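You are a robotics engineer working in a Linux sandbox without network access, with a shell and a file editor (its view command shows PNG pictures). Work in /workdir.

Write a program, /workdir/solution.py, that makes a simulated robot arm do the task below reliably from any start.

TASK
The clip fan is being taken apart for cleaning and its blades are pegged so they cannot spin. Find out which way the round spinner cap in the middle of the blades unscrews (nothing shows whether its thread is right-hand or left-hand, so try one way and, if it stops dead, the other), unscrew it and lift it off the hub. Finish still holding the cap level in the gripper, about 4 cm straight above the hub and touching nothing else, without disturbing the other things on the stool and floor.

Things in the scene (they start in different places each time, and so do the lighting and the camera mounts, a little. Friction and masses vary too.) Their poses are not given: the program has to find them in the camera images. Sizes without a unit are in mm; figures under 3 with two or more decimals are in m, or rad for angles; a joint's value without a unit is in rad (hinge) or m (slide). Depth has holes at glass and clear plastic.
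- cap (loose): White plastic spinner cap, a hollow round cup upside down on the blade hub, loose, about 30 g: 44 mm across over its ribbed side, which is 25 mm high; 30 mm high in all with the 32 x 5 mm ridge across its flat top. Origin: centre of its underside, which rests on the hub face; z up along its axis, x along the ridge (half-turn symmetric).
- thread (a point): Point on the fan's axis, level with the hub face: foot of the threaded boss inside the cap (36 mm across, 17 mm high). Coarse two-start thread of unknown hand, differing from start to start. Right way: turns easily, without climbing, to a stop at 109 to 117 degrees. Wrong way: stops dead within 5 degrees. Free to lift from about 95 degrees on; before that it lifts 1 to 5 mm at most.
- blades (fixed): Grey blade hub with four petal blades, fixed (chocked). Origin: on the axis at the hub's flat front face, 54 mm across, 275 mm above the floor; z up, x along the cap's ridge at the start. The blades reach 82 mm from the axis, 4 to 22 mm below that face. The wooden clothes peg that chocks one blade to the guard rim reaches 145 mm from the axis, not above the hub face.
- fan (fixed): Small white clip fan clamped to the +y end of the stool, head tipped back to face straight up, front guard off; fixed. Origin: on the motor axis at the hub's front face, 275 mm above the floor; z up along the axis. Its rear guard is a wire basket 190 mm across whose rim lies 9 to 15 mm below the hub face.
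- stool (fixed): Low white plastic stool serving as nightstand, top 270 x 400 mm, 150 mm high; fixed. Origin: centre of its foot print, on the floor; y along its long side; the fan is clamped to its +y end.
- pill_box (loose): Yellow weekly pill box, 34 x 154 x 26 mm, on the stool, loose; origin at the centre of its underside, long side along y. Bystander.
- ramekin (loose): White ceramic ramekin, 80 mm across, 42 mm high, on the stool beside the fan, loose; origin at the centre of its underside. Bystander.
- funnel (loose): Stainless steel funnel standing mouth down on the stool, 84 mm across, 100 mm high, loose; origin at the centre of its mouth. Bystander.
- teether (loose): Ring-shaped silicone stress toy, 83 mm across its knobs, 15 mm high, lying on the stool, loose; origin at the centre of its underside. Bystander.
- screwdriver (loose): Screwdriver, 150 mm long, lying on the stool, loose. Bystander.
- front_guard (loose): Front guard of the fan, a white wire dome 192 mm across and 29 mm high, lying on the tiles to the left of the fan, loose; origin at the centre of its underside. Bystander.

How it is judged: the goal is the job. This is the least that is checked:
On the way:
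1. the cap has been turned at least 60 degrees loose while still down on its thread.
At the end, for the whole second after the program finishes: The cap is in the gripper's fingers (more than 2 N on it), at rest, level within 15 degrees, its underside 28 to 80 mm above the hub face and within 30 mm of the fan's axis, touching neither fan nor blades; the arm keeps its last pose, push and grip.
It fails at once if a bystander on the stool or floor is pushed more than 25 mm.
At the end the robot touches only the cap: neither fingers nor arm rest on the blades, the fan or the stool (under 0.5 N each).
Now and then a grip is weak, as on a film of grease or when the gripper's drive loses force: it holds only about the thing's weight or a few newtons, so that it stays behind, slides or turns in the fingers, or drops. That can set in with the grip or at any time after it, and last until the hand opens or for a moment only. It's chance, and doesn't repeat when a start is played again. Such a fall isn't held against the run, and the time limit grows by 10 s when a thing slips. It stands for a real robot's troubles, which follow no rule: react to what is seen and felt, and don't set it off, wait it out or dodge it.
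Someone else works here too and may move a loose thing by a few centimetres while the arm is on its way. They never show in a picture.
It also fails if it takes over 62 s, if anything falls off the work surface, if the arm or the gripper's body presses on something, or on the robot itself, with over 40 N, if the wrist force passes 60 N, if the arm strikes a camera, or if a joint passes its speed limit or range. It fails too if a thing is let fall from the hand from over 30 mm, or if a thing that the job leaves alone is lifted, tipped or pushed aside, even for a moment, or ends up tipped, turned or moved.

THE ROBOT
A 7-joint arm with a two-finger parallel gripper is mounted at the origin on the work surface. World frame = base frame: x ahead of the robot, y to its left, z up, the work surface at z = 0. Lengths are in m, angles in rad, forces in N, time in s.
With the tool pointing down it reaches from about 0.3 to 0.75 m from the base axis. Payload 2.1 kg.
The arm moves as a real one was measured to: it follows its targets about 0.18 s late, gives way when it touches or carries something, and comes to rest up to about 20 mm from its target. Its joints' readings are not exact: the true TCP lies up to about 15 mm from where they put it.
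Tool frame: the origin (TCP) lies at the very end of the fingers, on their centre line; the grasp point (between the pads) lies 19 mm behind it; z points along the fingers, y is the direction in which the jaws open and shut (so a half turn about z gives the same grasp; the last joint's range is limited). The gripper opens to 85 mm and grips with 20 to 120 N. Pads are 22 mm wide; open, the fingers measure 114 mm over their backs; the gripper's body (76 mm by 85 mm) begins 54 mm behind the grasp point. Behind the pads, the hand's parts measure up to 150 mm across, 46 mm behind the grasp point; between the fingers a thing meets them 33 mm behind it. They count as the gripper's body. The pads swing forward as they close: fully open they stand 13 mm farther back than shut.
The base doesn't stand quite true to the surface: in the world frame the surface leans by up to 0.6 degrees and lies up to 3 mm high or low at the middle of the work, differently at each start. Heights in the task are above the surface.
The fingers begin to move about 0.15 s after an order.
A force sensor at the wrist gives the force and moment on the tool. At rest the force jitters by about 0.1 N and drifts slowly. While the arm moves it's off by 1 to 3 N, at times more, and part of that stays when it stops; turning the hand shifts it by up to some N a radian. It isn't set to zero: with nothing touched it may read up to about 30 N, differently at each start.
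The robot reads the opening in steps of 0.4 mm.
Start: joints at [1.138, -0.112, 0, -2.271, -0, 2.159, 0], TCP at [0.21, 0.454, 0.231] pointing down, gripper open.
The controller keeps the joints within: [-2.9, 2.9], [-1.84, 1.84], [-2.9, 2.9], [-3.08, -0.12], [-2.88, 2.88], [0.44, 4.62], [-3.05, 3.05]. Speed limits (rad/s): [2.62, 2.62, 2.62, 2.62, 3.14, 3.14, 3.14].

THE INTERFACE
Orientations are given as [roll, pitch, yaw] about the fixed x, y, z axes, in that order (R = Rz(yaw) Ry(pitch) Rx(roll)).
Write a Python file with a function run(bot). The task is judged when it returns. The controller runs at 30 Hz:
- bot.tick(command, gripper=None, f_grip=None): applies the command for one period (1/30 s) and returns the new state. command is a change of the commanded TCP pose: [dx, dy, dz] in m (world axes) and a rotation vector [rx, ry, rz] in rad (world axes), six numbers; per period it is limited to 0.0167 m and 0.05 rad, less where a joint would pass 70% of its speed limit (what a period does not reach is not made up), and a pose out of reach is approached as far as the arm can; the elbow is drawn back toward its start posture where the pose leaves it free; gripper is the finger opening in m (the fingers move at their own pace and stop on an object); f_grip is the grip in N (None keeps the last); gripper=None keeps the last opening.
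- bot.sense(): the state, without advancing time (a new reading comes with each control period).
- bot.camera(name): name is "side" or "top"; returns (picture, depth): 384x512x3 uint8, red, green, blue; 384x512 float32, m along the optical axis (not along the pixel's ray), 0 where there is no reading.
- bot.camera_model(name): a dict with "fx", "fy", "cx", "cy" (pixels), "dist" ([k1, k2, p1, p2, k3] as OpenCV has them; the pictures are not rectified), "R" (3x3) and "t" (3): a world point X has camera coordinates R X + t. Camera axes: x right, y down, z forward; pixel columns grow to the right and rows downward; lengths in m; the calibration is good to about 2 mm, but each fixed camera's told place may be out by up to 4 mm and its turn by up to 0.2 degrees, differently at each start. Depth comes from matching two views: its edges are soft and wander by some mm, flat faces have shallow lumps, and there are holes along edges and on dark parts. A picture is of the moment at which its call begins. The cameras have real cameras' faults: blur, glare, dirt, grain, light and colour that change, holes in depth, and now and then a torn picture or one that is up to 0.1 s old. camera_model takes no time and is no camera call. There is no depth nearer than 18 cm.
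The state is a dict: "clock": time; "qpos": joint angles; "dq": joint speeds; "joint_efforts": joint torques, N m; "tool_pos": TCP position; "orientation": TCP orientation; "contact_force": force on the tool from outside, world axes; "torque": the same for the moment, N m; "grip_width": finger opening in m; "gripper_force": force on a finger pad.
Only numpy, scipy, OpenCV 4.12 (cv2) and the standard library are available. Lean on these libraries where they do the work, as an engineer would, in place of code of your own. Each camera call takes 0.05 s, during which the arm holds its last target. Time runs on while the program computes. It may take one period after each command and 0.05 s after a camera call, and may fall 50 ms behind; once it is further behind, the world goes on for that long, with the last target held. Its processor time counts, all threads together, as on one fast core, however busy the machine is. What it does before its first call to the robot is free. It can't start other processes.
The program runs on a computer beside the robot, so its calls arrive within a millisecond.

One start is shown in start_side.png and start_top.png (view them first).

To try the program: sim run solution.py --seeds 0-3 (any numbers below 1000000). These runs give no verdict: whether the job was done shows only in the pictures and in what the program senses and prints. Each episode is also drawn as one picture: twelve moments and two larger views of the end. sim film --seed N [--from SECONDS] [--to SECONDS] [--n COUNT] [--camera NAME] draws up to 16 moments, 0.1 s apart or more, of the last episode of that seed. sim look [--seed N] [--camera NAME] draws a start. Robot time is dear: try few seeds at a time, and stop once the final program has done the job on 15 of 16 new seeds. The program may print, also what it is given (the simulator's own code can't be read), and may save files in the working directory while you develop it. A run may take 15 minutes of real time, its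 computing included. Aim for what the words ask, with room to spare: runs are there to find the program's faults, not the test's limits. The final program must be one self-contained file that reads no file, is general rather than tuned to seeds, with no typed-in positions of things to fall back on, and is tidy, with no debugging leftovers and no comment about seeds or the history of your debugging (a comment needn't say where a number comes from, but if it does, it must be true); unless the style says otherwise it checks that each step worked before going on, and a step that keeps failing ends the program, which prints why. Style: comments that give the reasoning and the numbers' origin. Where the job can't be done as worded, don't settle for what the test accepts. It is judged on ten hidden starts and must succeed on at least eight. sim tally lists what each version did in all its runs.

View /workdir/start_side.png

View /workdir/start_top.png

```bash
cd /workdir; ls -la; sim --help; sim run --help; sim look --help; sim film --help; python -V; nproc
```

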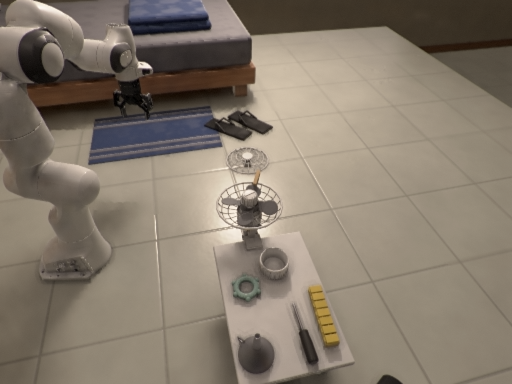

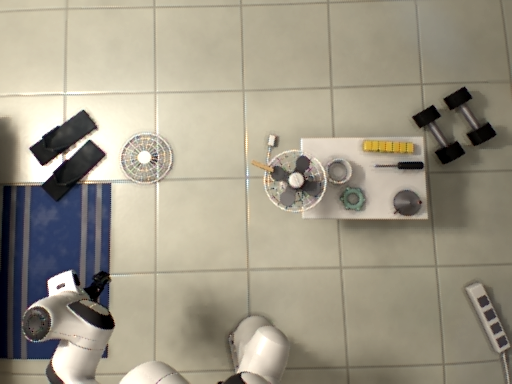

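```text
total 456
drwxr-xr-x  3 agent agent   4096 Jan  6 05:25 .
drwxr-xr-x 23 root  root    4096 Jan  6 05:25 ..
drwxr-xr-x  2 agent agent   4096 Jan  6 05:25 pics
-rw-r--r--  1 agent agent 219373 Jan  1  1970 start_side.png
-rw-r--r--  1 agent agent 229751 Jan  1  1970 start_top.png
usage: sim [-h] {run,look,film,tally} ...

positional arguments:
  {run,look,film,tally}

options:
  -h, --help            show this help message and exit
usage: sim run [-h] [--seeds SEEDS] [--film] program

positional arguments:
  program

options:
  -h, --help     show this help message and exit
  --seeds SEEDS
  --film
usage: sim look [-h] [--seed SEED] [--camera CAMERA]

options:
  -h, --help       show this help message and exit
  --seed SEED
  --camera CAMERA
usage: sim film [-h] [--seed SEED] [--from START] [--to STOP] [--n N]
                [--camera CAMERA]

options:
  -h, --help       show this help message and exit
  --seed SEED
  --from START
  --to STOP
  --n N
  --camera CAMERA
Python 3.13.15
4
```

```bash
cd /workdir; mkdir -p data; cat > probe.py <<'E'
import numpy as np, pickle, time, os
def run(bot):
    d={'s':bot.sense()}
    for n in ('side','top'):
        d[n+'_m']=bot.camera_model(n)
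        d[n]=[bot.camera(n) for _ in range(6)]
    k=len(os.listdir('data'))
    pickle.dump(d,open(f'data/p{k}.pkl','wb'))
    print(k,d['s'],d['side_m'],d['top_m'])
E
sim run probe.py --seeds 0-3; ls data pics; sim tally
```

```text
seed 0: ran (1.9 s)
  peaks (forces smoothed over 0.04 s; joint_speed as a share of its limit): {'wrist_N': 0.04, 'joint_speed': 0.0}
  printed:
    1 {'clock': 0.0, 'qpos': array([ 1.13799169e+00, -1.06677440e-01,  1.55122390e-05, -2.27060531e+00,
           -1.37492802e-07,  2.15916076e+00,  1.52799743e-05]), 'dq': array([-0.00129008, -0.00083353, -0.00127908, -0.00028713,  0.00042032,
            0.00176782,  0.00040905]), 'joint_efforts': array([ -0.1111314 , -27.79989468,  -0.16025046,  23.14128745,
             0.65083443,   2.47348648,   0.04977585]), 'tool_pos': array([0.20952292, 0.45351113, 0.22893927]), 'orientation': array([3.14159082, 0.00476712, 1.1379919 ]), 'contact_force': array([  3.50048315,   6.54117844, -10.94456059]), 'torque': array([ 0.16308508, -0.20883497, -0.07385702]), 'gripper_force': 0.0, 'grip_width': 0.08549799999999999} {'fx': 347.288, 'fy': 346.856, 'cx': 252.36399999999998, 'cy': 193.084, 'dist': array([-0.05518,  0.06231, -0.00017,  0.00153, -0.02112]), 'R': array([[ 0.9622735 , -0.27202927,  0.00545738],
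           [-0.18125222, -0.65586094, -0.73279878],
           [ 0.202922  ,  0.70416369, -0.68042351]]), 't': array([-0.57270333,  0.22005406,  1.15467426])} {'fx': 389.84000000000003, 'fy': 389.84000000000003, 'cx': 249.34, 'cy': 167.74, 'dist': array([ 0.16, -0.22,  0.  ,  0.  ,  0.  ]), 'R': array([[-0.00591308, -0.99997543, -0.00376594],
           [-0.99259715,  0.00632622, -0.12128842],
           [ 0.12130926,  0.00302087, -0.99261016]]), 't': array([-0.01977692,  0.60173851,  1.35117455])}
seed 1: ran (1.9 s)
  peaks (forces smoothed over 0.04 s; joint_speed as a share of its limit): {'wrist_N': 0.04, 'joint_speed': 0.0}
  printed:
    3 {'clock': 0.0, 'qpos': array([ 1.13800183e+00, -1.06668031e-01,  1.81187040e-06, -2.27061198e+00,
            2.69731283e-06,  2.15918876e+00, -4.06939956e-06]), 'dq': array([-0.00113615, -0.00017406,  0.00128962,  0.00076184,  0.00059904,
            0.00103673,  0.00075847]), 'joint_efforts': array([ -0.24133578, -27.52405492,  -0.28832225,  23.27588117,
             0.69351483,   2.50974912,   0.0487408 ]), 'tool_pos': array([0.20952558, 0.45351435, 0.22893399]), 'orientation': array([-3.14159059,  0.00475518,  1.13800621]), 'contact_force': array([ 0.92249538, -6.3690466 , -2.82579549]), 'torque': array([-0.06911845,  0.020134  , -0.07871562]), 'gripper_force': 0.0, 'grip_width': 0.08549799999999999} {'fx': 347.288, 'fy': 346.856, 'cx': 252.36399999999998, 'cy': 193.084, 'dist': array([-0.05518,  0.06231, -0.00017,  0.00153, -0.02112]), 'R': array([[ 0.9553911 , -0.29407711, -0.02732211],
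           [-0.22326103, -0.65855714, -0.71864943],
           [ 0.19334518,  0.69269123, -0.69483559]]), 't': array([-0.55736836,  0.24834248,  1.15993754])} {'fx': 389.84000000000003, 'fy': 389.84000000000003, 'cx': 249.34, 'cy': 167.74, 'dist': array([ 0.16, -0.22,  0.  ,  0.  ,  0.  ]), 'R': array([[-2.04487499e-02, -9.99790770e-01, -5.15457806e-04],
           [-9.92516505e-01,  2.03620437e-02, -1.20400893e-01],
           [ 1.20386198e-01, -1.95044738e-03, -9.92725218e-01]]), 't': array([6.19439123e-06, 5.98850731e-01, 1.37381158e+00])}
seed 2: ran (1.9 s)
  peaks (forces smoothed over 0.04 s; joint_speed as a share of its limit): {'wrist_N': 0.03, 'joint_speed': 0.0}
  printed:
    2 {'clock': 0.0, 'qpos': array([ 1.13801496e+00, -1.06668658e-01,  8.31370358e-06, -2.27060724e+00,
           -7.96132413e-06,  2.15919444e+00,  2.52207806e-06]), 'dq': array([ 0.00082141,  0.0004989 ,  0.00081266, -0.00079647,  0.00052026,
            0.00027286, -0.00010654]), 'joint_efforts': array([-7.85201469e-02, -2.78487585e+01, -1.69499986e-01,  2.31219116e+01,
            6.62761924e-01,  2.47218059e+00,  7.76448894e-04]), 'tool_pos': array([0.20952009, 0.45352094, 0.22893693]), 'orientation': array([3.14158515, 0.00474414, 1.13802512]), 'contact_force': array([-0.26339169, -2.31752993, -9.42776096]), 'torque': array([ 0.0891087 ,  0.12764272, -0.03473074]), 'gripper_force': 0.0, 'grip_width': 0.08549799999999999} {'fx': 347.288, 'fy': 346.856, 'cx': 252.36399999999998, 'cy': 193.084, 'dist': array([-0.05518,  0.06231, -0.00017,  0.00153, -0.02112]), 'R': array([[ 0.9553424 , -0.29538811,  0.00817138],
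           [-0.20239156, -0.67422148, -0.71025562],
           [ 0.21531038,  0.67688349, -0.70389643]]), 't': array([-0.58188722,  0.22301294,  1.16392773])} {'fx': 389.84000000000003, 'fy': 389.84000000000003, 'cx': 249.34, 'cy': 167.74, 'dist': array([ 0.16, -0.22,  0.  ,  0.  ,  0.  ]), 'R': array([[ 0.01238694, -0.99975807,  0.01817576],
           [-0.99195736, -0.01457609, -0.12573038],
           [ 0.12596489, -0.01647216, -0.99189794]]), 't': array([-0.03424894,  0.60150147,  1.37351839])}
seed 3: ran (1.9 s)
  peaks (forces smoothed over 0.04 s; joint_speed as a share of its limit): {'wrist_N': 0.04, 'joint_speed': 0.0}
  printed:
    0 {'clock': 0.0, 'qpos': array([ 1.13800570e+00, -1.06668802e-01, -1.54454701e-06, -2.27060644e+00,
            1.58751695e-05,  2.15918116e+00,  5.74168982e-06]), 'dq': array([ 9.73986789e-05,  8.00051895e-04, -4.09666403e-04, -4.24287922e-04,
            1.16444566e-04, -1.14606497e-03, -1.18335903e-04]), 'joint_efforts': array([  0.21332744, -27.82225181,   0.12127706,  23.08254601,
             0.6650602 ,   2.49878081,   0.05833763]), 'tool_pos': array([0.20952323, 0.45351578, 0.22893622]), 'orientation': array([-3.14157935,  0.00475648,  1.13798961]), 'contact_force': array([3.12795414, 0.08163427, 0.47612726]), 'torque': array([ 0.00258674, -0.04507893, -0.02259003]), 'gripper_force': 0.0, 'grip_width': 0.08549799999999999} {'fx': 347.288, 'fy': 346.856, 'cx': 252.36399999999998, 'cy': 193.084, 'dist': array([-0.05518,  0.06231, -0.00017,  0.00153, -0.02112]), 'R': array([[ 0.95798112, -0.28633629,  0.01684341],
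           [-0.18460519, -0.66043844, -0.72783377],
           [ 0.21952925,  0.69414163, -0.68554672]]), 't': array([-0.55795133,  0.21939159,  1.13113983])} {'fx': 389.84000000000003, 'fy': 389.84000000000003, 'cx': 249.34, 'cy': 167.74, 'dist': array([ 0.16, -0.22,  0.  ,  0.  ,  0.  ]), 'R': array([[ 0.02334083, -0.99967271, -0.01047304],
           [-0.99389724, -0.02207369, -0.10807878],
           [ 0.10781222,  0.01293178, -0.99408717]]), 't': array([-0.00805153,  0.57882857,  1.38042054])}
4 run
data:
p0.pkl
p1.pkl
p2.pkl
p3.pkl

pics:
version 1, probe.py: 4 runs, on seeds 0-3; peak wrist force 0 N, highest fall 0 mm, largest shift of a thing to be left alone 0 mm
The program as it stands hasn't run.
```

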